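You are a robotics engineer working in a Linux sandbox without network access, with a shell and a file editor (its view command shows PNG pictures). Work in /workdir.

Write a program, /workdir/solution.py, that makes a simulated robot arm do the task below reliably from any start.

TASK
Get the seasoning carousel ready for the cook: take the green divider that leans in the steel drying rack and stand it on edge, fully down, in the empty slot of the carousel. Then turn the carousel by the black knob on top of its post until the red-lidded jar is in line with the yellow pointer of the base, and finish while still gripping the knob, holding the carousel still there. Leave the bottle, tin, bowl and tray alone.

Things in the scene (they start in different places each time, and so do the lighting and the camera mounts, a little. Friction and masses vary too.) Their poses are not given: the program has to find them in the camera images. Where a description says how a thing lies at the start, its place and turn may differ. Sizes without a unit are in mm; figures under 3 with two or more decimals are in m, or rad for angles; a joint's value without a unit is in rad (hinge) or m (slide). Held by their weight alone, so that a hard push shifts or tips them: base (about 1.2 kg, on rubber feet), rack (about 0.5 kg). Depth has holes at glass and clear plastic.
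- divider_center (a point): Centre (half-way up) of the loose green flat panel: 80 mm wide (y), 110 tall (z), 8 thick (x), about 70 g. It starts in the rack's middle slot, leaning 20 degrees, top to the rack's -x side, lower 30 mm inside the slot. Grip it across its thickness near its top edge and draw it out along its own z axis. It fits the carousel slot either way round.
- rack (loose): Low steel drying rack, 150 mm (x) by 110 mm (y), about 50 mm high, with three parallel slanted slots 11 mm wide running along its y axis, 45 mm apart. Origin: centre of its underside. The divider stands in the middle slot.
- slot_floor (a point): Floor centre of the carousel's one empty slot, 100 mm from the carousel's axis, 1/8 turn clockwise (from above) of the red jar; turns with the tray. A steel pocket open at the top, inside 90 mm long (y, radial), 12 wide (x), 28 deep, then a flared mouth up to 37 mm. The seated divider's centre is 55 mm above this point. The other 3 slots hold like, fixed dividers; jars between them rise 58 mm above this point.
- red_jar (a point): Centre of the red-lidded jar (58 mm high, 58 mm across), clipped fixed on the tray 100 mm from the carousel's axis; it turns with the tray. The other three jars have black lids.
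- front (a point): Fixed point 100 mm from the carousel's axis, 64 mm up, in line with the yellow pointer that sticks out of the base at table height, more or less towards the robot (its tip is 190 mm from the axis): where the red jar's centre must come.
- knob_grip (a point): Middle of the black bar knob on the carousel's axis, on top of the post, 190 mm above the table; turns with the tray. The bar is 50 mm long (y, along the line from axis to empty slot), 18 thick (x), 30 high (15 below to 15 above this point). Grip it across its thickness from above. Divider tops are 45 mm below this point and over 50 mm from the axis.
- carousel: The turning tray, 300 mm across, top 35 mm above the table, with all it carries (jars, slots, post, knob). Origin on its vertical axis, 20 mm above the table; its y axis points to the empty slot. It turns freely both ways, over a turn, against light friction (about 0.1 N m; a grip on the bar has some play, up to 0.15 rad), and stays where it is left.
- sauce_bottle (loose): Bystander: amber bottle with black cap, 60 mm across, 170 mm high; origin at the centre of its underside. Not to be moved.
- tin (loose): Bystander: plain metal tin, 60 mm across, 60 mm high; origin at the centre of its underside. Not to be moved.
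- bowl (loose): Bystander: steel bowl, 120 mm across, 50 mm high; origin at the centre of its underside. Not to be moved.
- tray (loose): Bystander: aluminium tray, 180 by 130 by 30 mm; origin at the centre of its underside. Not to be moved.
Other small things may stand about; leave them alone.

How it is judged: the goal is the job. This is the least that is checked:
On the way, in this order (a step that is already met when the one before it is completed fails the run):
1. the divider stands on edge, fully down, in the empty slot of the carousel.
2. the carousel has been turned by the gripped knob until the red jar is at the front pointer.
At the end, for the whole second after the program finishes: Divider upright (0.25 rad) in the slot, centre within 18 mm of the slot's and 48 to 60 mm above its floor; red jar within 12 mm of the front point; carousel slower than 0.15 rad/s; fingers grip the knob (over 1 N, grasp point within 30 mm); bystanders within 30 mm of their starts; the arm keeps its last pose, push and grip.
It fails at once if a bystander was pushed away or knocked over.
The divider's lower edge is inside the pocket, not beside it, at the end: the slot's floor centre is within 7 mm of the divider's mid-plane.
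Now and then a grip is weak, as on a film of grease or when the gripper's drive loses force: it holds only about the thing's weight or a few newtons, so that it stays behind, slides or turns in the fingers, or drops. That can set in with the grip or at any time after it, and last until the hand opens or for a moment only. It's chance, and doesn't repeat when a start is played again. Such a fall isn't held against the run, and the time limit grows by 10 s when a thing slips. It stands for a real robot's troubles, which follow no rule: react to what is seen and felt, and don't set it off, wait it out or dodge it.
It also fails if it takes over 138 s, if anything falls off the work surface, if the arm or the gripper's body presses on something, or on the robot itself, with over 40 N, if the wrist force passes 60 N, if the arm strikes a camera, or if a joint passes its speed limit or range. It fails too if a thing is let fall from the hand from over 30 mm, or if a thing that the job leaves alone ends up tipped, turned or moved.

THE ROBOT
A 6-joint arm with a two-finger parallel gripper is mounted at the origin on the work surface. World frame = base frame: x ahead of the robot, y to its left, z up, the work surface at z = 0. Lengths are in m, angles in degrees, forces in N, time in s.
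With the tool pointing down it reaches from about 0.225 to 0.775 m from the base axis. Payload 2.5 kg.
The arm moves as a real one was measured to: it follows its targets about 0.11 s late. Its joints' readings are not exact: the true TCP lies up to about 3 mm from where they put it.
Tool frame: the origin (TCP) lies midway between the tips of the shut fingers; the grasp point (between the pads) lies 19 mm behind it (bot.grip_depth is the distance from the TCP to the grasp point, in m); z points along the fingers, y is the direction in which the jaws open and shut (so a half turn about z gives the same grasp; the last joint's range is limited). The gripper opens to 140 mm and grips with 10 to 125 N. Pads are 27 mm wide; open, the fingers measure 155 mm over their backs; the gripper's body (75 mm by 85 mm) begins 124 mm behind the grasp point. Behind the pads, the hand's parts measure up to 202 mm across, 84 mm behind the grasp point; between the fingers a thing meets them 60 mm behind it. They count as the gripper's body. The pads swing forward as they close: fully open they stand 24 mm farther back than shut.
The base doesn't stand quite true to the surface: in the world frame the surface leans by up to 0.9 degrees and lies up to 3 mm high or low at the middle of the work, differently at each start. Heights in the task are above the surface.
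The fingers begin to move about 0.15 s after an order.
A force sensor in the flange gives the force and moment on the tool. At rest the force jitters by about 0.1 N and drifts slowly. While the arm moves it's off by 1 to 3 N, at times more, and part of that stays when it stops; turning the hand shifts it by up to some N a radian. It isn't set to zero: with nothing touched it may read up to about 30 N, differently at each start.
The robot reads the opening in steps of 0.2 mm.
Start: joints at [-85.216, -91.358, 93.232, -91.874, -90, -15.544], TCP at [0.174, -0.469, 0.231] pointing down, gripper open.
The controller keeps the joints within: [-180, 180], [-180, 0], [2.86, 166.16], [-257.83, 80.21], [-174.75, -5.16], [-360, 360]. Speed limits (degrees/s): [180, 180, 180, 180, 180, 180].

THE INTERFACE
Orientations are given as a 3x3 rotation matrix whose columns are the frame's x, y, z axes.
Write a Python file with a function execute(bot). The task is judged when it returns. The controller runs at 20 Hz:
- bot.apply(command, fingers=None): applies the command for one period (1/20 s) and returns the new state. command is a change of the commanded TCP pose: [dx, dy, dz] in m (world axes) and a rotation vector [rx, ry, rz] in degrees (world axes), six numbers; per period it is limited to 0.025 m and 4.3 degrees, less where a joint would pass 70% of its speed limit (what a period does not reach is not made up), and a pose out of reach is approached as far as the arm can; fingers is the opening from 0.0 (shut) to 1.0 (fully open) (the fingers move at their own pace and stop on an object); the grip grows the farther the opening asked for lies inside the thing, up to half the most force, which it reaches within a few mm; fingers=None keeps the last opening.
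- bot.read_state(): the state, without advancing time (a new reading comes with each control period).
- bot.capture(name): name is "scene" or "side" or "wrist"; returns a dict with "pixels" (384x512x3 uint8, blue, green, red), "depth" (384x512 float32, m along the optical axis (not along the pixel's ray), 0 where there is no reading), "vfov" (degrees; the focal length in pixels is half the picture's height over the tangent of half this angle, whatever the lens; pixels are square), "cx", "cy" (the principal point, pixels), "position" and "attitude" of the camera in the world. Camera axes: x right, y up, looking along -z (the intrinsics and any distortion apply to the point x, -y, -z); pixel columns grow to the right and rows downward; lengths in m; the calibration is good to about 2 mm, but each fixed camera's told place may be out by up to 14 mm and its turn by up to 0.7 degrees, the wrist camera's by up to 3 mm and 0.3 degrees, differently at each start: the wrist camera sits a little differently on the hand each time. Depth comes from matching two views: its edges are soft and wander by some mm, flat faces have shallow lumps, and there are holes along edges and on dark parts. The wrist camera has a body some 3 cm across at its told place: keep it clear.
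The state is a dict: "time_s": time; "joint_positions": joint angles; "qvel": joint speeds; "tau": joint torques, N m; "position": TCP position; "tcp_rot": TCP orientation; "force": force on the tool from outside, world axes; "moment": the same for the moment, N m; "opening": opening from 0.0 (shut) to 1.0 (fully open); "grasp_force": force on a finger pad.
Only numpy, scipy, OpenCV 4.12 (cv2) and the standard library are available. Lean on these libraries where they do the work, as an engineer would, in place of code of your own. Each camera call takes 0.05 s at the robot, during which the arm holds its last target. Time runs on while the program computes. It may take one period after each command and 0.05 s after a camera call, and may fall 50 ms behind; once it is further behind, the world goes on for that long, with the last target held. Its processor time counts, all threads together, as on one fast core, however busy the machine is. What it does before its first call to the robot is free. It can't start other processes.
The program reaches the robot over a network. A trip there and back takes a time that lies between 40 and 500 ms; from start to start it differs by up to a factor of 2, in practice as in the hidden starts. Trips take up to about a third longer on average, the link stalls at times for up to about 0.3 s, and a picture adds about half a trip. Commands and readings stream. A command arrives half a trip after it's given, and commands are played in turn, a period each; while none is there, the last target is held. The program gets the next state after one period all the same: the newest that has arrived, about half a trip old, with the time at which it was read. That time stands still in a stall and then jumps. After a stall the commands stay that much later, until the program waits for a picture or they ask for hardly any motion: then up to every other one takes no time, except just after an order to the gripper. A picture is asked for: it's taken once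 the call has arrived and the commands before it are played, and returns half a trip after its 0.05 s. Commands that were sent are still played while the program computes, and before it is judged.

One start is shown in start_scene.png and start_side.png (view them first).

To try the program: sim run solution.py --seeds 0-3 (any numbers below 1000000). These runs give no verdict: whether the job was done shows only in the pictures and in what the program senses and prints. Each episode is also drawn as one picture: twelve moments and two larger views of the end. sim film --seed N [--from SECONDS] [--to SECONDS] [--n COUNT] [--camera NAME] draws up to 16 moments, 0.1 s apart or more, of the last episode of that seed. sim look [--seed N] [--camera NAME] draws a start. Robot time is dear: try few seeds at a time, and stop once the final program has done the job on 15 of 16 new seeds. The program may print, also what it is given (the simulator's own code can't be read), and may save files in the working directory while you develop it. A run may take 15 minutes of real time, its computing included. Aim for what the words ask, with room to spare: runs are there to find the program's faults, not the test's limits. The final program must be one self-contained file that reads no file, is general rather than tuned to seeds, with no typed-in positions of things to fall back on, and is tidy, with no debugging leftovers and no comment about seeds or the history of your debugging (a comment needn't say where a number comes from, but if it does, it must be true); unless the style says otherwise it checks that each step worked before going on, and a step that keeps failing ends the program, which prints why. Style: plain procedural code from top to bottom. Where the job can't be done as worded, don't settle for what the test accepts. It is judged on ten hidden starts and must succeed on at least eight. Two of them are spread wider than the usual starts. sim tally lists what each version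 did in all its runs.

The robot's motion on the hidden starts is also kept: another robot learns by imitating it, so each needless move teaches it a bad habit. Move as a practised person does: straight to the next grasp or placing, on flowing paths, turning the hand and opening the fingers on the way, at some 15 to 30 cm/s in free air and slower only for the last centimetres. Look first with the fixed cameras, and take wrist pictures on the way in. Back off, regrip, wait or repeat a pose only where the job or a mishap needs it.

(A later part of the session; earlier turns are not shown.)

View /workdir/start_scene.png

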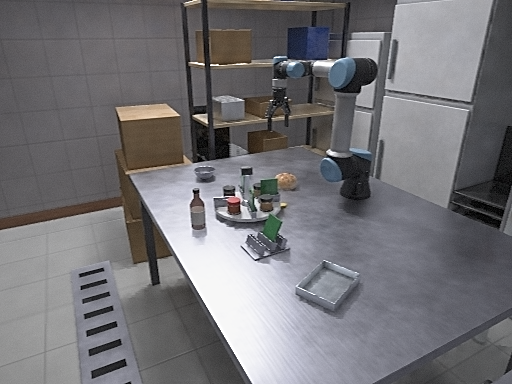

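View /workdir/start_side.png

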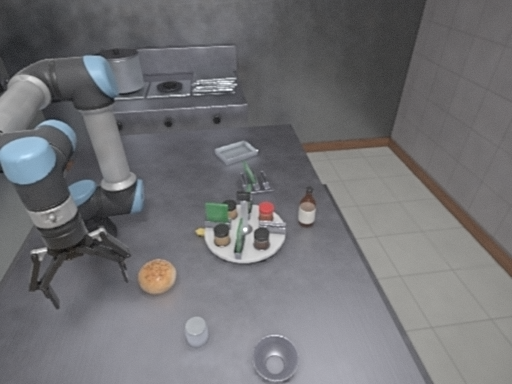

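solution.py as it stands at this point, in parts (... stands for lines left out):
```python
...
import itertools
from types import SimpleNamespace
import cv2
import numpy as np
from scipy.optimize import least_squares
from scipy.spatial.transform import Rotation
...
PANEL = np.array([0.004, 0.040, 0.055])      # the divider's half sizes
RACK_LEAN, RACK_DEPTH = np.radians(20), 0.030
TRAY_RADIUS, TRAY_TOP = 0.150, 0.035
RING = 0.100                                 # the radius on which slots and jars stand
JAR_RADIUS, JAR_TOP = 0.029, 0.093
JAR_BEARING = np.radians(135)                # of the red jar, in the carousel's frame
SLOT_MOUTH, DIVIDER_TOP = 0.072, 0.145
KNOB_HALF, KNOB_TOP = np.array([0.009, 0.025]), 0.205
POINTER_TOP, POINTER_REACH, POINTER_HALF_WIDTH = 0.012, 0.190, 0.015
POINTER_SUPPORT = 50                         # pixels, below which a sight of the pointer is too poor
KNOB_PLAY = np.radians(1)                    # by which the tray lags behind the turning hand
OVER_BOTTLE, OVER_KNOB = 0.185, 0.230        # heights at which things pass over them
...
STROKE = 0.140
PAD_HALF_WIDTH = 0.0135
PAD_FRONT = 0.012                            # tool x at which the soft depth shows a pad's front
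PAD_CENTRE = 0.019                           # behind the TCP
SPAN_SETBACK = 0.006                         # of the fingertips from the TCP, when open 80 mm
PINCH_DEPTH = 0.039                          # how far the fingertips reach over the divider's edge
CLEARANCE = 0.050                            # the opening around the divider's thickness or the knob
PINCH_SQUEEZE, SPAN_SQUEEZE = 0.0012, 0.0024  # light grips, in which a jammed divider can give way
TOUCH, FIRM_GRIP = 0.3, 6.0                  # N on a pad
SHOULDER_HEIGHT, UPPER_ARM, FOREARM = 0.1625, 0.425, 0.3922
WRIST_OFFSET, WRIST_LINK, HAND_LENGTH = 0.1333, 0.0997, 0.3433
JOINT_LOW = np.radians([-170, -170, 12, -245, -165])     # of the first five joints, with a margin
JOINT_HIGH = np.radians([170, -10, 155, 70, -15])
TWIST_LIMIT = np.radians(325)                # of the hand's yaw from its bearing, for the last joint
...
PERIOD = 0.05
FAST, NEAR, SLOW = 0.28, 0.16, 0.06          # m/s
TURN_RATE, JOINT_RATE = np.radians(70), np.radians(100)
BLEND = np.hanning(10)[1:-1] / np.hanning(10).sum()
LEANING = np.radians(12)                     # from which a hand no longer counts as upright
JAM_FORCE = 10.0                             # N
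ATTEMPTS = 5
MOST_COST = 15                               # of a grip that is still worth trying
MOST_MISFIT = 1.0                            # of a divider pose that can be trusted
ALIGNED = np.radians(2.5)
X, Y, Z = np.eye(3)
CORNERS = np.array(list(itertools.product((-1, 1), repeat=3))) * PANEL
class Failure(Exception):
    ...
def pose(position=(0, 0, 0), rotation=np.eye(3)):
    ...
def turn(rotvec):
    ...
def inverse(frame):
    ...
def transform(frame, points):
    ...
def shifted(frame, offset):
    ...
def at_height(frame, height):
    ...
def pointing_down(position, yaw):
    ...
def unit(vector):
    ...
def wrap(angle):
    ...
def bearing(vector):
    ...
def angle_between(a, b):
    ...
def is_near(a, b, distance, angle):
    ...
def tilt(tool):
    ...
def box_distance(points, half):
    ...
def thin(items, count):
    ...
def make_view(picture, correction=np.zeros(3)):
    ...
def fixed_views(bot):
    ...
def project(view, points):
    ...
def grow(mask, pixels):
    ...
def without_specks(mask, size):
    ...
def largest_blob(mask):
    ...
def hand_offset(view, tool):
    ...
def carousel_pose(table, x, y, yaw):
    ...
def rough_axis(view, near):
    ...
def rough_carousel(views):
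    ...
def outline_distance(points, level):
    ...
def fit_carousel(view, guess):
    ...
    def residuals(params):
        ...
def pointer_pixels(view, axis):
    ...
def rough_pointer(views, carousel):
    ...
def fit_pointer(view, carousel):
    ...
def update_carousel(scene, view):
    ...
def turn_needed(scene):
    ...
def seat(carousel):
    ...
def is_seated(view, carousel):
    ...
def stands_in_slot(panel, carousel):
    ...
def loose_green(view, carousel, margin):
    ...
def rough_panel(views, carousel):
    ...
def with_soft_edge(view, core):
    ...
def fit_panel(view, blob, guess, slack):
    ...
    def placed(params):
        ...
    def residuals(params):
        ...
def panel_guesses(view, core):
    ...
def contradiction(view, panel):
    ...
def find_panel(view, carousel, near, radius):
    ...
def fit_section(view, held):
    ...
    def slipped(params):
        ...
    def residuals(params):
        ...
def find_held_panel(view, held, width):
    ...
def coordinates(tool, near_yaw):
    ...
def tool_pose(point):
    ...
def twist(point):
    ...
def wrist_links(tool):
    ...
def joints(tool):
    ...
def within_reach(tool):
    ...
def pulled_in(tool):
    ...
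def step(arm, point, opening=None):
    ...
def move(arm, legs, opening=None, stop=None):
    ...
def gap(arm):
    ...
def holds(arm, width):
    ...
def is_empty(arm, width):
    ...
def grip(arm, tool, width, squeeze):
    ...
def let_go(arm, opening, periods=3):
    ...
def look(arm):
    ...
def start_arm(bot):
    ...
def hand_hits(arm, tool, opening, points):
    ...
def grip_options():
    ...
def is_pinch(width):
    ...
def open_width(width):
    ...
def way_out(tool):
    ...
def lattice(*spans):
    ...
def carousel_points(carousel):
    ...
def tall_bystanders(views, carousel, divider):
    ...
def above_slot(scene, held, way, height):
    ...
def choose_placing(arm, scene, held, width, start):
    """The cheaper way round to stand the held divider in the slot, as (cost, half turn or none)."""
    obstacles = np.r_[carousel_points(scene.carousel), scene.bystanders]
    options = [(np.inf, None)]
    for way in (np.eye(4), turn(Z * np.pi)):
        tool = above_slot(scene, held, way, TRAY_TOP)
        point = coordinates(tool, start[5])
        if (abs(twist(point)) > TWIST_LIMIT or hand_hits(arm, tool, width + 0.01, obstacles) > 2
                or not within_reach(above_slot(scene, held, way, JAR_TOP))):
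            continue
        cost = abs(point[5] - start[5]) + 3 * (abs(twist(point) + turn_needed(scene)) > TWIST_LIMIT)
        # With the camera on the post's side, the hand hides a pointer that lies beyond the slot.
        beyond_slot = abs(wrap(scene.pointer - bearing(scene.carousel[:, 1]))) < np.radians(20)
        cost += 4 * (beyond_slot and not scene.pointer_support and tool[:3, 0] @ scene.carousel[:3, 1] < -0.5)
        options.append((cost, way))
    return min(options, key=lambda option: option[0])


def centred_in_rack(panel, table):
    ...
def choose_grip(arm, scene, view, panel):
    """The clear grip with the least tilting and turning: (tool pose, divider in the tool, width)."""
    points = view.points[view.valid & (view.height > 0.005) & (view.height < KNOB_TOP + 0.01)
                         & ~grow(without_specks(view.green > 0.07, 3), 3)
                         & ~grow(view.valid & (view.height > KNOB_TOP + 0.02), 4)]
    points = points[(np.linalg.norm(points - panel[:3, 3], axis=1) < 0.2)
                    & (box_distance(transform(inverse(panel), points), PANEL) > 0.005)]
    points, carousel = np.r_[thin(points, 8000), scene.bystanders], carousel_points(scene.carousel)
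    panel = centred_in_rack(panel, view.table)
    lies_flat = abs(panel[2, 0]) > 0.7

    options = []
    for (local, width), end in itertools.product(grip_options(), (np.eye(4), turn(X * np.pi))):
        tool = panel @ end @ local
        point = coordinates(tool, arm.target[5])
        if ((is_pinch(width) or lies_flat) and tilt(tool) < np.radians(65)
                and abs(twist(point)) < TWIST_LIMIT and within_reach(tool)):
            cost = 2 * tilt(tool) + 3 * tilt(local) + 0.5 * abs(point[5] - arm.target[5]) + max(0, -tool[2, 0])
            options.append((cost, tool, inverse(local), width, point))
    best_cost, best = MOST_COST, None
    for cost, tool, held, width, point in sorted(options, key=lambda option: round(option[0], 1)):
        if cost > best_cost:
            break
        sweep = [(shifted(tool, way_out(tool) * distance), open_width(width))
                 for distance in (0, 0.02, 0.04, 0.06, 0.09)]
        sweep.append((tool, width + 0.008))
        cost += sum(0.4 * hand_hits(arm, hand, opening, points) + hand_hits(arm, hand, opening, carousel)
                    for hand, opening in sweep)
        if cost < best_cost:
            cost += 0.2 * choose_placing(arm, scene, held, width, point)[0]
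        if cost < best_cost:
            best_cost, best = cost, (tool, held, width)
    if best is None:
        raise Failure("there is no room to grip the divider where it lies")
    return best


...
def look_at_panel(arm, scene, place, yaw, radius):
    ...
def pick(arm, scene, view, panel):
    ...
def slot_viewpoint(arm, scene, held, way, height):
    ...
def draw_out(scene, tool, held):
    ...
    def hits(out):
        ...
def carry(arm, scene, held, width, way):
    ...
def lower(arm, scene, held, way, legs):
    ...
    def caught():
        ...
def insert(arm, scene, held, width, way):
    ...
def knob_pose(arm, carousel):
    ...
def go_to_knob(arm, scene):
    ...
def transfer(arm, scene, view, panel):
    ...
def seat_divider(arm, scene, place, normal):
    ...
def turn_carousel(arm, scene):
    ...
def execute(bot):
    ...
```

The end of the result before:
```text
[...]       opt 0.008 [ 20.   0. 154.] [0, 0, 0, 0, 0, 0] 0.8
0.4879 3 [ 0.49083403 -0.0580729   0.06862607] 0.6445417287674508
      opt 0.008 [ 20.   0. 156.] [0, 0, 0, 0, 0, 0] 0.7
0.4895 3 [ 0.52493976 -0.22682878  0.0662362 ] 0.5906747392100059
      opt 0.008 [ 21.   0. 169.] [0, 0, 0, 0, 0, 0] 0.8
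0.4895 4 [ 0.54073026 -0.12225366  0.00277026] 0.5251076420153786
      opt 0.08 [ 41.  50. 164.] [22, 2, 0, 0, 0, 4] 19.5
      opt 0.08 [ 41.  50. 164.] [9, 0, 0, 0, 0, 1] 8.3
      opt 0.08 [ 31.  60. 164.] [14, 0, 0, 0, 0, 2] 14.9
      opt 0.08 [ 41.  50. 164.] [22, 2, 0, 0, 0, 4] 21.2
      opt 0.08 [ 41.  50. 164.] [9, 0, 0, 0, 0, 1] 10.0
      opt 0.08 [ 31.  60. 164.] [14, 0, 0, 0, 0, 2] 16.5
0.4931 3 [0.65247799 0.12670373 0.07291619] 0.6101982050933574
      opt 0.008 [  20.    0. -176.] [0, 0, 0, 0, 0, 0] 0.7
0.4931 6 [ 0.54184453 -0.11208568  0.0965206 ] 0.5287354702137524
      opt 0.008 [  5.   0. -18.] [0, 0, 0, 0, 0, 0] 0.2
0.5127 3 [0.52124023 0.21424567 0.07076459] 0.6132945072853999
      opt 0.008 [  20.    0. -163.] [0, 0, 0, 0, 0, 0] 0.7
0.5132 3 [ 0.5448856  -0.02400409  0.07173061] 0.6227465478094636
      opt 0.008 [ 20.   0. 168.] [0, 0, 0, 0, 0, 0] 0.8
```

```bash
cd /workdir; python3 - <<'E'
exec(open('ed.py').read())
rep('''        cost += sum(0.4 * hand_hits(arm, hand, opening, points) + hand_hits(arm, hand, opening, carousel)
                    for hand, opening in sweep)
''','''        for hand, opening in sweep:
            cost += 0.4 * max(0, hand_hits(arm, hand, opening, points) - STRAY_POINTS)
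            cost += hand_hits(arm, hand, opening, carousel)
''')
rep("obstacles) > 2","obstacles) > STRAY_POINTS")
between('LEANING =','X, Y, Z','''
# Checks and retries.
ATTEMPTS = 5
ALIGNED = np.radians(2.5)                    # the red jar with the pointer
LEANING = np.radians(12)                     # from which a pose no longer counts as upright
JAM_FORCE = 10.0                             # N
MOST_MISFIT = 1.0                            # of a divider pose that can be trusted
MOST_COST = 15                               # of a grip that is still worth trying
STRAY_POINTS = 2                             # so many points in the hand's way may be noise

''')
save()
E
sed -n '1,60p;440,1000p' solution.py; awk 'length>120' solution.py; wc -l solution.py
```

```text
"""Stand the loose divider in the seasoning carousel, then turn the red jar to the pointer.

Poses are 4x4 matrices in the world frame; lengths are in m and angles in rad.
"""
import itertools
from types import SimpleNamespace

import cv2
import numpy as np
from scipy.optimize import least_squares
from scipy.spatial.transform import Rotation

# The things. Heights are above the table.
PANEL = np.array([0.004, 0.040, 0.055])      # the divider's half sizes
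RACK_LEAN, RACK_DEPTH = np.radians(20), 0.030
TRAY_RADIUS, TRAY_TOP = 0.150, 0.035
RING = 0.100                                 # the radius on which slots and jars stand
JAR_RADIUS, JAR_TOP = 0.029, 0.093
JAR_BEARING = np.radians(135)                # of the red jar, in the carousel's frame
SLOT_MOUTH, DIVIDER_TOP = 0.072, 0.145
KNOB_HALF, KNOB_TOP = np.array([0.009, 0.025]), 0.205
POINTER_TOP, POINTER_REACH, POINTER_HALF_WIDTH = 0.012, 0.190, 0.015
POINTER_SUPPORT = 50                         # pixels, below which a sight of the pointer is too poor
KNOB_PLAY = np.radians(1)                    # by which the tray lags behind the turning hand
OVER_BOTTLE, OVER_KNOB = 0.185, 0.230        # heights at which things pass over them

# The hand and the arm.
STROKE = 0.140
PAD_HALF_WIDTH = 0.0135
PAD_FRONT = 0.012                            # tool x at which the soft depth shows a pad's front
PAD_CENTRE = 0.019                           # behind the TCP
SPAN_SETBACK = 0.006                         # of the fingertips from the TCP, when open 80 mm
PINCH_DEPTH = 0.039                          # how far the fingertips reach over the divider's edge
CLEARANCE = 0.050                            # the opening around the divider's thickness or the knob
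PINCH_SQUEEZE, SPAN_SQUEEZE = 0.0012, 0.0024  # light grips, in which a jammed divider can give way
TOUCH, FIRM_GRIP = 0.3, 6.0                  # N on a pad
SHOULDER_HEIGHT, UPPER_ARM, FOREARM = 0.1625, 0.425, 0.3922
WRIST_OFFSET, WRIST_LINK, HAND_LENGTH = 0.1333, 0.0997, 0.3433
JOINT_LOW = np.radians([-170, -170, 12, -245, -165])     # of the first five joints, with a margin
JOINT_HIGH = np.radians([170, -10, 155, 70, -15])
TWIST_LIMIT = np.radians(325)                # of the hand's yaw from its bearing, for the last joint

# The motion.
PERIOD = 0.05
FAST, NEAR, SLOW = 0.28, 0.16, 0.06          # m/s
TURN_RATE, JOINT_RATE = np.radians(70), np.radians(100)
BLEND = np.hanning(10)[1:-1] / np.hanning(10).sum()

# Checks and retries.
ATTEMPTS = 5
ALIGNED = np.radians(2.5)                    # the red jar with the pointer
LEANING = np.radians(12)                     # from which a pose no longer counts as upright
JAM_FORCE = 10.0                             # N
MOST_MISFIT = 1.0                            # of a divider pose that can be trusted
MOST_COST = 15                               # of a grip that is still worth trying
STRAY_POINTS = 2                             # so many points in the hand's way may be noise

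X, Y, Z = np.eye(3)
CORNERS = np.array(list(itertools.product((-1, 1), repeat=3))) * PANEL

        side = unit(corners[(index - way) % 4] - corners[index])
        centre = corners[index] + side * (PANEL[1] - 0.002) + up * (PANEL[2] - 0.002)
        yield pose(centre, np.c_[normal, np.cross(up, normal), up])


def contradiction(view, panel):
    """Share of the divider that would lie under the table or where the camera sees past it."""
    steps = np.linspace(-0.9, 0.9, 10)
    points = transform(panel, np.array(list(itertools.product([0], steps, steps))) * PANEL)
    pixels, depth = project(view, points)
    col, row = np.clip(np.round(pixels), 0, np.array(view.depth.shape[::-1]) - 1).astype(int).T
    seen_past = (view.depth[row, col] > depth + 0.002) & (view.green[row, col] < 0.04)
    return np.mean(seen_past | (transform(inverse(view.table), points)[:, 2] < 0))


def find_panel(view, carousel, near, radius):
    """The loose divider's pose in a wrist picture and its misfit; None if it is not seen."""
    mask = loose_green(view, carousel, 0.012)
    mask &= np.linalg.norm(view.points[..., :2] - near[:2], axis=-1) < radius
    core = largest_blob(without_specks(mask, 3))
    if core.sum() < 150:
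        return None
    blob = with_soft_edge(view, core)
    guesses = sorted(panel_guesses(view, core), key=lambda guess: contradiction(view, guess))
    fits = [fit_panel(view, blob, guess, np.repeat([0.02, 0.3], 3)) for guess in guesses[:4]]
    panel, misfit = min(((p, m + 3 * contradiction(view, p)) for p, m in fits), key=lambda fit: fit[1])
    return (panel if panel[2, 2] > 0 else panel @ turn(X * np.pi)), misfit


def fit_section(view, held):
    """Correct the divider's pose in the tool frame by its section in the jaws' mid-plane."""
    to_tool = inverse(view.tool)
    points = transform(to_tool, view.points[view.valid & (view.green > 0.04)])
    centred = np.abs(points[:, 1]) < 0.0025
    section = thin(points[centred & (np.linalg.norm(points, axis=1) < 0.11)], 300)
    if len(section) < 40:
        return held
    # Where a ray crosses the mid-plane well short of its reading, there is only air.
    eye, rays = transform(to_tool, view.camera[:3, 3]), view.rays[view.valid] @ view.tool[:3, :3]
    crossing = -eye[1] / np.maximum(rays[:, 1] * np.sign(-eye[1]), 1e-6) * np.sign(-eye[1])
    clear = view.depth[view.valid] > crossing + 0.02
    air = eye + rays[clear] * crossing[clear, None]
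    air = thin(air[np.linalg.norm(air, axis=1) < 0.11], 600)

    def slipped(params):
        """params: the slide along the tool's x and z, and the swing about the pads."""
        return pose((params[0], 0, params[1] - PAD_CENTRE)) @ turn(Y * params[2]) @ pose(Z * PAD_CENTRE) @ held

    def residuals(params):
        to_panel = inverse(slipped(params))
        errors = np.r_[box_distance(transform(to_panel, section), PANEL),
                       np.minimum(box_distance(transform(to_panel, air), PANEL), 0)] / 0.001
        return np.r_[np.sign(errors) * np.sqrt(np.log1p(errors ** 2)), params / [0.01, 0.02, 0.2]]

    fits = [least_squares(residuals, [0, slide, swing], x_scale=[1, 1, 20], max_nfev=15, ftol=1e-3)
            for slide, swing in ((0, 0), (0.02, 0), (0.01, -0.4), (0.01, 0.4))]
    return slipped(min(fits, key=lambda fit: fit.cost).x)


def find_held_panel(view, held, width):
    """The divider's pose in the tool frame; a spanning grip may also hold it askew or off centre."""
    held = fit_section(view, held)
    if is_pinch(width):
        return held
    panel = view.tool @ held
    core = view.valid & (view.green > 0.07)
    core[core] = box_distance(transform(inverse(panel), view.points[core]), PANEL - [0, 0.004, 0]) < 0.004
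    core = largest_blob(without_specks(core, 3))
    if core.sum() < 150:
        return held
    panel, misfit = fit_panel(view, with_soft_edge(view, core), panel, np.repeat([0.002, 0.03], 3))
    return inverse(view.tool) @ panel if misfit < MOST_MISFIT else held


# ---------------------------------------------------------------- moving
# Paths run through six coordinates: x, y, z, two of tilt (a rotation vector) and the yaw.

def coordinates(tool, near_yaw):
    swing = unit(np.cross(-Z, tool[:3, 2])) * tilt(tool)
    yaw = bearing((turn(-swing) @ tool)[:, 0])
    return np.r_[tool[:3, 3], swing[:2], near_yaw + wrap(yaw - near_yaw)]


def tool_pose(point):
    return pose(point[:3]) @ turn([point[3], point[4], 0]) @ pointing_down((0, 0, 0), point[5])


def twist(point):
    return point[5] - bearing(point)


def wrist_links(tool):
    """The ends of the wrist's links, from the forearm to the hand, and the shoulder's axis."""
    wrist = tool[:3, 3] - HAND_LENGTH * tool[:3, 2]
    base = bearing(wrist) - np.arcsin(min(1, WRIST_OFFSET / np.hypot(*wrist[:2])))
    across = np.array([-np.sin(base), np.cos(base), 0])
    knee = wrist - WRIST_LINK * unit(np.cross(tool[:3, 2], across))
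    return np.array([knee - WRIST_OFFSET * across, knee, wrist]), across


def joints(tool):
    """The joint angles for a tool pose, the last one up to whole turns."""
    links, across = wrist_links(tool)
    out, link = np.cross(across, Z), unit(links[2] - links[1])
    ahead, up = links[0] @ out, links[0, 2] - SHOULDER_HEIGHT
    cosine = (ahead ** 2 + up ** 2 - UPPER_ARM ** 2 - FOREARM ** 2) / (2 * UPPER_ARM * FOREARM)
    elbow = np.arccos(np.clip(cosine, -1, 1))
    shoulder = -np.arctan2(up, ahead) - np.arctan2(FOREARM * np.sin(elbow), UPPER_ARM + FOREARM * np.cos(elbow))
    return np.array([bearing(out), shoulder, elbow, -np.pi / 2 - np.arctan2(link[2], link @ out) - shoulder - elbow,
                     -np.arccos(tool[:3, 2] @ across), -bearing(link @ tool[:3, :3])])


def within_reach(tool):
    angles = joints(tool)[:5]
    return np.all((angles > JOINT_LOW) & (angles < JOINT_HIGH))


def pulled_in(tool):
    """The pose itself or, if that is out of reach, one a little nearer to the robot."""
    options = [shifted(tool, -unit(tool[:3, 3] * [1, 1, 0]) * distance) for distance in np.arange(0, 0.15, 0.01)]
    return next(filter(within_reach, options), tool)


def step(arm, point, opening=None):
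    change = tool_pose(point)[:3, :3] @ tool_pose(arm.target)[:3, :3].T
    command = np.r_[point[:3] - arm.target[:3], Rotation.from_matrix(change).as_rotvec(degrees=True)]
    arm.state = arm.bot.apply(command, None if opening is None else opening / STROKE)
    arm.target = point
    if arm.state["grasp_force"] > TOUCH:
        arm.last_touch = arm.state["position"]


def move(arm, legs, opening=None, stop=None):
    """Flow through legs of (tool pose, speed), rounding the corners; False if stop() cut it short."""
    points, speeds = [arm.target], []
    for tool, speed in legs:
        points.extend(np.linspace(points[-1], coordinates(tool, points[-1][5]), 7)[1:])
        speeds.extend([speed] * 6)
    tools = [tool_pose(point) for point in points]
    durations = np.max([np.linalg.norm(np.diff(points, axis=0)[:, :3], axis=1) / speeds,
                        np.array([angle_between(a, b) for a, b in zip(tools, tools[1:])]) / TURN_RATE,
                        np.abs(wrap(np.diff([joints(tool) for tool in tools], axis=0))).max(1) / JOINT_RATE],
                       axis=0)
    times = np.r_[0, np.cumsum(durations + 1e-6)]
    ticks = np.linspace(0, times[-1], int(np.ceil(times[-1] / PERIOD)) + 1)
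    strides = [np.convolve(np.diff(np.interp(ticks, times, column)), BLEND) for column in np.array(points).T]
    for stride in np.array(strides).T:
        step(arm, arm.target + stride, opening)
        if stop is not None and stop():
            for share in (0.6, 0.25):
                step(arm, arm.target + share * stride)
            return False
    return True


def gap(arm):
    return arm.state["opening"] * STROKE


def holds(arm, width):
    return -0.005 < gap(arm) - width < 0.003 and arm.state["grasp_force"] > FIRM_GRIP


def is_empty(arm, width):
    return gap(arm) < width - 0.6 * PINCH_SQUEEZE and arm.state["grasp_force"] < TOUCH


def grip(arm, tool, width, squeeze):
    """Close on a thing of this width while settling on a nearby tool pose; whether the grip is firm."""
    start, goal = arm.target, coordinates(tool, arm.target[5])
    for period in range(1, 33):
        step(arm, start + (goal - start) * min(period / 4, 1), width - squeeze)
        if period >= 4 and holds(arm, width):
            return True
    return False


def let_go(arm, opening, periods=3):
    """Order the fingers open and stay, by default only until they start to leave the thing."""
    for _ in range(periods):
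        step(arm, arm.target, opening)


def look(arm):
    """A wrist picture, with the tool's pose at the moment it was taken."""
    view = make_view(arm.bot.capture("wrist"), arm.camera_correction)
    view.tool = view.camera @ inverse(arm.camera_mount)
    arm.state = arm.bot.read_state()
    # The controller drops what it cannot reach; if the arm stays off its target, go on from where it is.
    for _ in range(12):
        reached, target = pose(arm.state["position"], arm.state["tcp_rot"]), tool_pose(arm.target)
        if is_near(reached, target, 0.005, np.radians(2)):
            return view
        step(arm, arm.target)
    arm.target = coordinates(reached, arm.target[5])
    return view


def start_arm(bot):
    """The arm's record, with the wrist camera's place checked against the open fingers."""
    state = bot.read_state()
    tool = pose(state["position"], state["tcp_rot"])
    view = make_view(bot.capture("wrist"))
    mount = inverse(tool) @ view.camera
    correction = -mount[:3, :3].T @ hand_offset(view, tool)
    return SimpleNamespace(bot=bot, state=state, target=coordinates(tool, bearing(tool[:, 3])), last_touch=None,
                           camera_mount=mount @ pose(correction), camera_correction=correction)


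# ---------------------------------------------------------------- choosing a grip

def hand_hits(arm, tool, opening, points):
    """How many of the points lie in the hand, its camera or the wrist."""
    local = transform(inverse(tool), points)
    across, along, back = np.abs(local[:, 0]), np.abs(local[:, 1]), -local[:, 2]
    half = opening / 2
    inner = np.where(back < 0.075, half - 0.002, -1)
    outer = np.interp(back, [0.05, 0.07, 0.10, 0.17], [half + 0.01, half + 0.03, 0.065 + 0.6 * half, 0.055])
    thick = np.interp(back, [0.05, 0.06, 0.13, 0.14], [0.015, 0.022, 0.022, 0.05])
    hit = (back > 0) & (back < HAND_LENGTH) & (along > inner) & (along < outer) & (across < thick)
    hit |= np.linalg.norm(local - arm.camera_mount[:3, 3], axis=1) < 0.04
    for joint in wrist_links(tool)[0]:
        hit |= np.linalg.norm(points - joint, axis=1) < 0.085
    return np.count_nonzero(hit)


def grip_options():
    """Grips as (tool pose in the divider's frame, width), all with the hand on its +z side.

    The pads pinch its thickness at the top edge or a corner, or span its width if it lies flat.
    """
    for sign, roll in itertools.product((-1, 1), (0, np.pi)):
        for pitch in sign * np.radians([0, 15, 28, 40, 50]):
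            pads = pose((0, -0.035 * np.sin(pitch), PANEL[2] - PINCH_DEPTH + PAD_CENTRE)) @ turn(X * pitch)
            yield pads @ pointing_down(-Z * PAD_CENTRE, np.pi / 2 + roll), 2 * PANEL[0]
        for pitch, along in itertools.product(sign * np.radians([40, 50, 60]), (0.022, 0.012, 0.034)):
            # A corner of each pad stops just short of the face that the divider lies on.
            tip = sign * (PAD_HALF_WIDTH * np.cos(pitch) - PANEL[0] + 0.0022)
            tips = pose((tip, 0, along)) @ turn(Y * pitch)
            yield tips @ pointing_down(-Z * SPAN_SETBACK, roll), 2 * PANEL[1]


def is_pinch(width):
    return width < PANEL[1]


def open_width(width):
    return CLEARANCE if is_pinch(width) else width + 0.02


def way_out(tool):
    """The steepest direction in which the hand can come and go without moving along its jaws."""
    return unit(Z - tool[2, 1] * tool[:3, 1])


def lattice(*spans):
    """Points about 8 mm apart that fill a box, given as a (low, high) for each axis."""
< truncated lines 318-327 >
...01), (-0.01, 0.01), (JAR_TOP, KNOB_TOP - 0.03))]
    parts += [transform(turn(Z * (quarter + 0.5) * np.pi / 2), lid) for quarter in range(4)]
    parts += [transform(turn(Z * quarter * np.pi / 2), divider) for quarter in (1, 2, 3)]
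    return transform(carousel, np.concatenate(parts))


def tall_bystanders(views, carousel, divider):
    """Points on the tall things around, from the fixed cameras, without those that float along edges."""
    found = []
    for view in views:
        jump = cv2.morphologyEx(view.depth, cv2.MORPH_GRADIENT, np.ones((3, 3), np.uint8))
        found.append(view.points[view.valid & (jump < 0.03 * view.depth)
                                 & (view.height > 0.07) & (view.height < KNOB_TOP)])
    points = np.concatenate(found)
    for centre, radius in ((carousel[:2, 3], TRAY_RADIUS + 0.03), (divider[:2], 0.09), (np.zeros(2), 0.25)):
        points = points[np.linalg.norm(points[:, :2] - centre, axis=1) > radius]
    return points


def above_slot(scene, held, way, height):
    """The tool pose that holds the divider upright over the slot, its lower edge at this height."""
    return seat(scene.carousel) @ pose(Z * (height - TRAY_TOP)) @ way @ inverse(held)


def choose_placing(arm, scene, held, width, start):
    """The cheaper way round to stand the held divider in the slot, as (cost, half turn or none)."""
    obstacles = np.r_[carousel_points(scene.carousel), scene.bystanders]
    options = [(np.inf, None)]
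    for way in (np.eye(4), turn(Z * np.pi)):
        tool = above_slot(scene, held, way, TRAY_TOP)
        point = coordinates(tool, start[5])
        if (abs(twist(point)) > TWIST_LIMIT or hand_hits(arm, tool, width + 0.01, obstacles) > STRAY_POINTS
                or not within_reach(above_slot(scene, held, way, JAR_TOP))):
            continue
        cost = abs(point[5] - start[5]) + 3 * (abs(twist(point) + turn_needed(scene)) > TWIST_LIMIT)
        # With the camera on the post's side, the hand hides a pointer that lies beyond the slot.
        beyond_slot = abs(wrap(scene.pointer - bearing(scene.carousel[:, 1]))) < np.radians(20)
        cost += 4 * (beyond_slot and not scene.pointer_support and tool[:3, 0] @ scene.carousel[:3, 1] < -0.5)
        options.append((cost, way))
    return min(options, key=lambda option: option[0])


def centred_in_rack(panel, table):
    """The pose the divider takes when it is lined up with the rack's slot, in which it has play."""
    lean = np.arccos(np.clip(panel[:3, 2] @ table[:3, 2], -1, 1))
    if not (RACK_LEAN < lean < RACK_LEAN + np.radians(9) and abs(panel[2, 1]) < 0.08):
        return panel
    pivot = pose(Z * (RACK_DEPTH / 2 - PANEL[2]))
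    return panel @ pivot @ turn(Y * np.sign(panel[2, 0]) * (lean - RACK_LEAN)) @ inverse(pivot)


def choose_grip(arm, scene, view, panel):
    """The clear grip with the least tilting and turning: (tool pose, divider in the tool, width)."""
    points = view.points[view.valid & (view.height > 0.005) & (view.height < KNOB_TOP + 0.01)
                         & ~grow(without_specks(view.green > 0.07, 3), 3)
                         & ~grow(view.valid & (view.height > KNOB_TOP + 0.02), 4)]
    points = points[(np.linalg.norm(points - panel[:3, 3], axis=1) < 0.2)
                    & (box_distance(transform(inverse(panel), points), PANEL) > 0.005)]
    points, carousel = np.r_[thin(points, 8000), scene.bystanders], carousel_points(scene.carousel)
    panel = centred_in_rack(panel, view.table)
    lies_flat = abs(panel[2, 0]) > 0.7

    options = []
    for (local, width), end in itertools.product(grip_options(), (np.eye(4), turn(X * np.pi))):
        tool = panel @ end @ local
        point = coordinates(tool, arm.target[5])
        if ((is_pinch(width) or lies_flat) and tilt(tool) < np.radians(65)
                and abs(twist(point)) < TWIST_LIMIT and within_reach(tool)):
            cost = 2 * tilt(tool) + 3 * tilt(local) + 0.5 * abs(point[5] - arm.target[5]) + max(0, -tool[2, 0])
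            options.append((cost, tool, inverse(local), width, point))
    best_cost, best = MOST_COST, None
    for cost, tool, held, width, point in sorted(options, key=lambda option: round(option[0], 1)):
        if cost > best_cost:
            break
        sweep = [(shifted(tool, way_out(tool) * distance), open_width(width))
                 for distance in (0, 0.02, 0.04, 0.06, 0.09)]
        sweep.append((tool, width + 0.008))
        for hand, opening in sweep:
            cost += 0.4 * max(0, hand_hits(arm, hand, opening, points) - STRAY_POINTS)
            cost += hand_hits(arm, hand, opening, carousel)
        if cost < best_cost:
            cost += 0.2 * choose_placing(arm, scene, held, width, point)[0]
        if cost < best_cost:
            best_cost, best = cost, (tool, held, width)
    if best is None:
        raise Failure("there is no room to grip the divider where it lies")
    return best


# ---------------------------------------------------------------- the steps

def look_at_panel(arm, scene, place, yaw, radius):
    """Bring the camera over the divider and find it; returns the picture and the divider's pose."""
    for _ in range(ATTEMPTS):
        legs = [(pulled_in(pointing_down((*place[:2], OVER_KNOB + 0.01), yaw) @ pose(-X * 0.025)), FAST)]
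        here = tool_pose(arm.target)
        if here[2, 3] < KNOB_TOP:
            legs.insert(0, (shifted(here, way_out(here) * (OVER_KNOB - here[2, 3])), FAST))
        move(arm, legs, CLEARANCE if len(legs) == 1 else max(CLEARANCE, gap(arm)))
        view = look(arm)
        if np.linalg.norm(place[:2] - scene.carousel[:2, 3]) < TRAY_RADIUS + 0.06:
            update_carousel(scene, view)
        found = find_panel(view, scene.carousel, place, radius)
        if found is None:
            place = rough_panel(fixed_views(arm.bot), scene.carousel)[0]
            continue
        panel, misfit = found
        overhead = np.linalg.norm(panel[:2, 3] - place[:2]) < 0.1
        if overhead and misfit < MOST_MISFIT:
            return view, panel
        place = panel[:3, 3]
        if overhead:
            yaw -= np.copysign(np.radians(50), twist(arm.target))
    raise Failure("the divider cannot be made out in the wrist picture")


def pick(arm, scene, view, panel):
    """Grip the divider; returns its pose in the tool frame and the grip's width, or None."""
    tool, held, width = choose_grip(arm, scene, view, panel)
    run_in = 0.065 if tilt(tool) < np.radians(30) else 0.14
    move(arm, [(shifted(tool, way_out(tool) * run_in), FAST), (shifted(tool, way_out(tool) * 0.012), NEAR),
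               (tool, SLOW)], open_width(width))
    for _ in range(2):
        if grip(arm, tool, width, PINCH_SQUEEZE if is_pinch(width) else SPAN_SQUEEZE):
            return held, width
        let_go(arm, open_width(width), 12)
    return None


def slot_viewpoint(arm, scene, held, way, height):
    """A pose over the slot for a picture; the hand points down, as leaning it would hide the carousel."""
    tool = above_slot(scene, held, way, height)
    if tilt(tool) > LEANING:
        tool = pointing_down(tool[:3, 3] + Z * 0.01, coordinates(tool, arm.target[5])[5])
    return pulled_in(tool)


def draw_out(scene, tool, held):
    """The tool pose after the first stretch of the lift, slanted if need be to get past the knob."""
    obstacles = carousel_points(scene.carousel)

    def hits(out):
        return sum(np.count_nonzero(box_distance(transform(inverse(shifted(out, Z * rise) @ held), obstacles),
                                                 PANEL) < 0.004) for rise in (0, 0.04, 0.08, 0.12))

    ways = (way_out(tool), Z, Z + 0.3 * tool[:3, 1], Z - 0.3 * tool[:3, 1])
    return min((shifted(tool, 0.055 * way) for way in ways), key=hits)


def carry(arm, scene, held, width, way):
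    """Draw the divider out and bring it over the slot; False if it left the fingers."""
    out = draw_out(scene, tool_pose(arm.target), held)
    route = np.linspace(out[:2, 3], seat(scene.carousel)[:2, 3], 30)
    from_axis = np.linalg.norm(route - scene.carousel[:2, 3], axis=1)
    hover = slot_viewpoint(arm, scene, held, way, OVER_KNOB if from_axis.min() < 0.085 else OVER_BOTTLE)

    # Reach the carrying height before coming over the tray.
    first = coordinates(out, arm.target[5])
    last = coordinates(hover, first[5])
    room = np.clip(from_axis[0] - TRAY_RADIUS - 0.06, 0, 0.06) if tilt(out) < np.radians(30) else 0
    via = first + (last - first) * min(0.3, room / max(np.linalg.norm(last[:2] - first[:2]), 0.01))
    via[2] = max(last[2], first[2])
    return move(arm, [(out, NEAR), (pulled_in(tool_pose(via)), FAST), (hover, FAST)],
                stop=lambda: is_empty(arm, width))


def lower(arm, scene, held, way, legs):
    """Go on from these legs down to the slot's floor; False if the divider stays caught on the way."""
    entry, mouth, seated = (above_slot(scene, held, way, height)
                            for height in (JAR_TOP + 0.02, SLOT_MOUTH + 0.005, TRAY_TOP + 0.001))
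    rest = arm.state["force"][2]

    def caught():
        return arm.state["position"][2] < entry[2, 3] and arm.state["force"][2] - rest > JAM_FORCE

    if move(arm, legs + [(entry, FAST), (mouth, NEAR), (seated, SLOW)], stop=caught):
        return True
    for _ in range(12):
        step(arm, arm.target)
    return not caught() and move(arm, [(seated, SLOW / 2)], stop=caught)


def insert(arm, scene, held, width, way):
    """Lower the divider into the slot; False if it has left the fingers."""
    for _ in range(ATTEMPTS):
        view = look(arm)
        seen = update_carousel(scene, view)
        if is_empty(arm, width):
            return False
        if not seen:
            raise Failure("the carousel cannot be made out from above the slot")
        before, held = held, find_held_panel(view, held, width)
        if angle_between(before, held) > LEANING:
            print("the divider has turned in the fingers")
            way = choose_placing(arm, scene, held, width, arm.target)[1]
            if way is None:
                raise Failure("the divider sits too crookedly in the fingers to be placed")

        here, hover = tool_pose(arm.target), pulled_in(above_slot(scene, held, way, DIVIDER_TOP + 0.02))
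        if np.linalg.norm(hover[:2, 3] - here[:2, 3]) > 0.07:
            print("the slot has moved")
            hover = slot_viewpoint(arm, scene, held, way, OVER_KNOB)
            move(arm, [(at_height(here, hover[2, 3]), FAST), (hover, FAST)])
            continue
        if lower(arm, scene, held, way, [(hover, FAST)] if angle_between(hover, here) > LEANING else []):
            return True
        print("the divider met something on its way into the slot")
        move(arm, [(shifted(tool_pose(arm.target), Z * 0.07), NEAR), (hover, FAST),
                   (slot_viewpoint(arm, scene, held, way, OVER_BOTTLE), FAST)])
    raise Failure("the divider does not go into the slot")


def knob_pose(arm, carousel):
    """The grip across the knob that needs the least turning, with the fingertips clear of the post."""
    options = [carousel @ pointing_down((0, 0, KNOB_TOP - 0.027), yaw) for yaw in (np.pi / 2, -np.pi / 2)]
    return min(options, key=lambda tool: abs(coordinates(tool, arm.target[5])[5] - arm.target[5]))


def go_to_knob(arm, scene):
    """Bring the open fingers around the knob; from the slot they slide in along the divider."""
    here, knob = tool_pose(arm.target), knob_pose(arm, scene.carousel)
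    if here[2, 3] > KNOB_TOP:
        legs = [(at_height(knob, OVER_KNOB), FAST)]
    elif angle_between(here, knob) < LEANING:
        legs = [(shifted(here, (knob[:3, 3] - here[:3, 3]) * [0.15, 0.15, 0.8]), NEAR)]
    else:
        legs = [(shifted(here, Z * 0.05), NEAR), (pulled_in(at_height(here, OVER_KNOB)), FAST),
                (at_height(knob, OVER_KNOB), FAST)]
    move(arm, legs + [(knob, NEAR)])


def transfer(arm, scene, view, panel):
    """Take the divider from where it is and let go of it in the slot; False if that went wrong."""
    arm.last_touch = panel[:3, 3]
    gripped = pick(arm, scene, view, panel)
    if gripped is None:
        print("the grip on the divider did not take")
        return False
    held, width = gripped
    way = choose_placing(arm, scene, held, width, arm.target)[1]
    if not (carry(arm, scene, held, width, way) and insert(arm, scene, held, width, way)):
        print("the divider slipped out of the fingers")
        return False
    let_go(arm, CLEARANCE if is_pinch(width) else width + 0.01)
    return True


def seat_divider(arm, scene, place, normal):
    """Fetch the divider and stand it in the slot; ends with the open fingers around the knob."""
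    yaw = min((bearing(normal) + side * np.pi / 2 for side in (-1, 1)),
              key=lambda option: abs(wrap(option - arm.target[5])))
    place, radius = place - 0.03 * unit(normal * [1, 1, 0]), 0.13
    for _ in range(ATTEMPTS):
        view, panel = look_at_panel(arm, scene, place, yaw, radius)
        if stands_in_slot(panel, scene.carousel) or transfer(arm, scene, view, panel):
            go_to_knob(arm, scene)
            view = look(arm)
            if update_carousel(scene, view) and is_seated(view, scene.carousel):
                return
            print("the divider is not down in the slot")
        place, yaw, radius = arm.last_touch, arm.target[5], 0.3
    raise Failure("the divider could not be stood in the slot")


def turn_carousel(arm, scene):
    """Grip the knob and turn until the red jar is at the pointer; ends gripping the knob."""
    width = 2 * KNOB_HALF[0]
    for _ in range(ATTEMPTS):
        knob = knob_pose(arm, scene.carousel)
        if not is_near(knob, tool_pose(arm.target), 0.004, np.radians(3)):
            move(arm, [(knob, NEAR)])
        firm = grip(arm, knob, width, width)
        for _ in range(4 if firm else 0):
            angle = turn_needed(scene)
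            if abs(twist(arm.target) + angle) > TWIST_LIMIT + 0.2:
                angle -= np.sign(angle) * 2 * np.pi
            angle += np.sign(angle) * KNOB_PLAY
            start, carousel = tool_pose(arm.target), scene.carousel
            move(arm, [(carousel @ turn(Z * part) @ inverse(carousel) @ start, FAST)
                       for part in np.linspace(0, angle, 9)[1:]], stop=lambda: not holds(arm, width))
            view = look(arm)
            scene.carousel = carousel @ turn(Z * wrap(bearing(view.tool[:, 0]) - bearing(start[:, 0])))
            if not update_carousel(scene, view):
                raise Failure("the carousel cannot be made out from above the knob")
            if not holds(arm, width):
                break
            if abs(turn_needed(scene)) < ALIGNED:
                return
        print("the grip on the knob did not hold")
        let_go(arm, CLEARANCE + 0.02, 8)
        update_carousel(scene, look(arm))
    raise Failure("the carousel could not be turned to the pointer")


def execute(bot):
1012 solution.py
```

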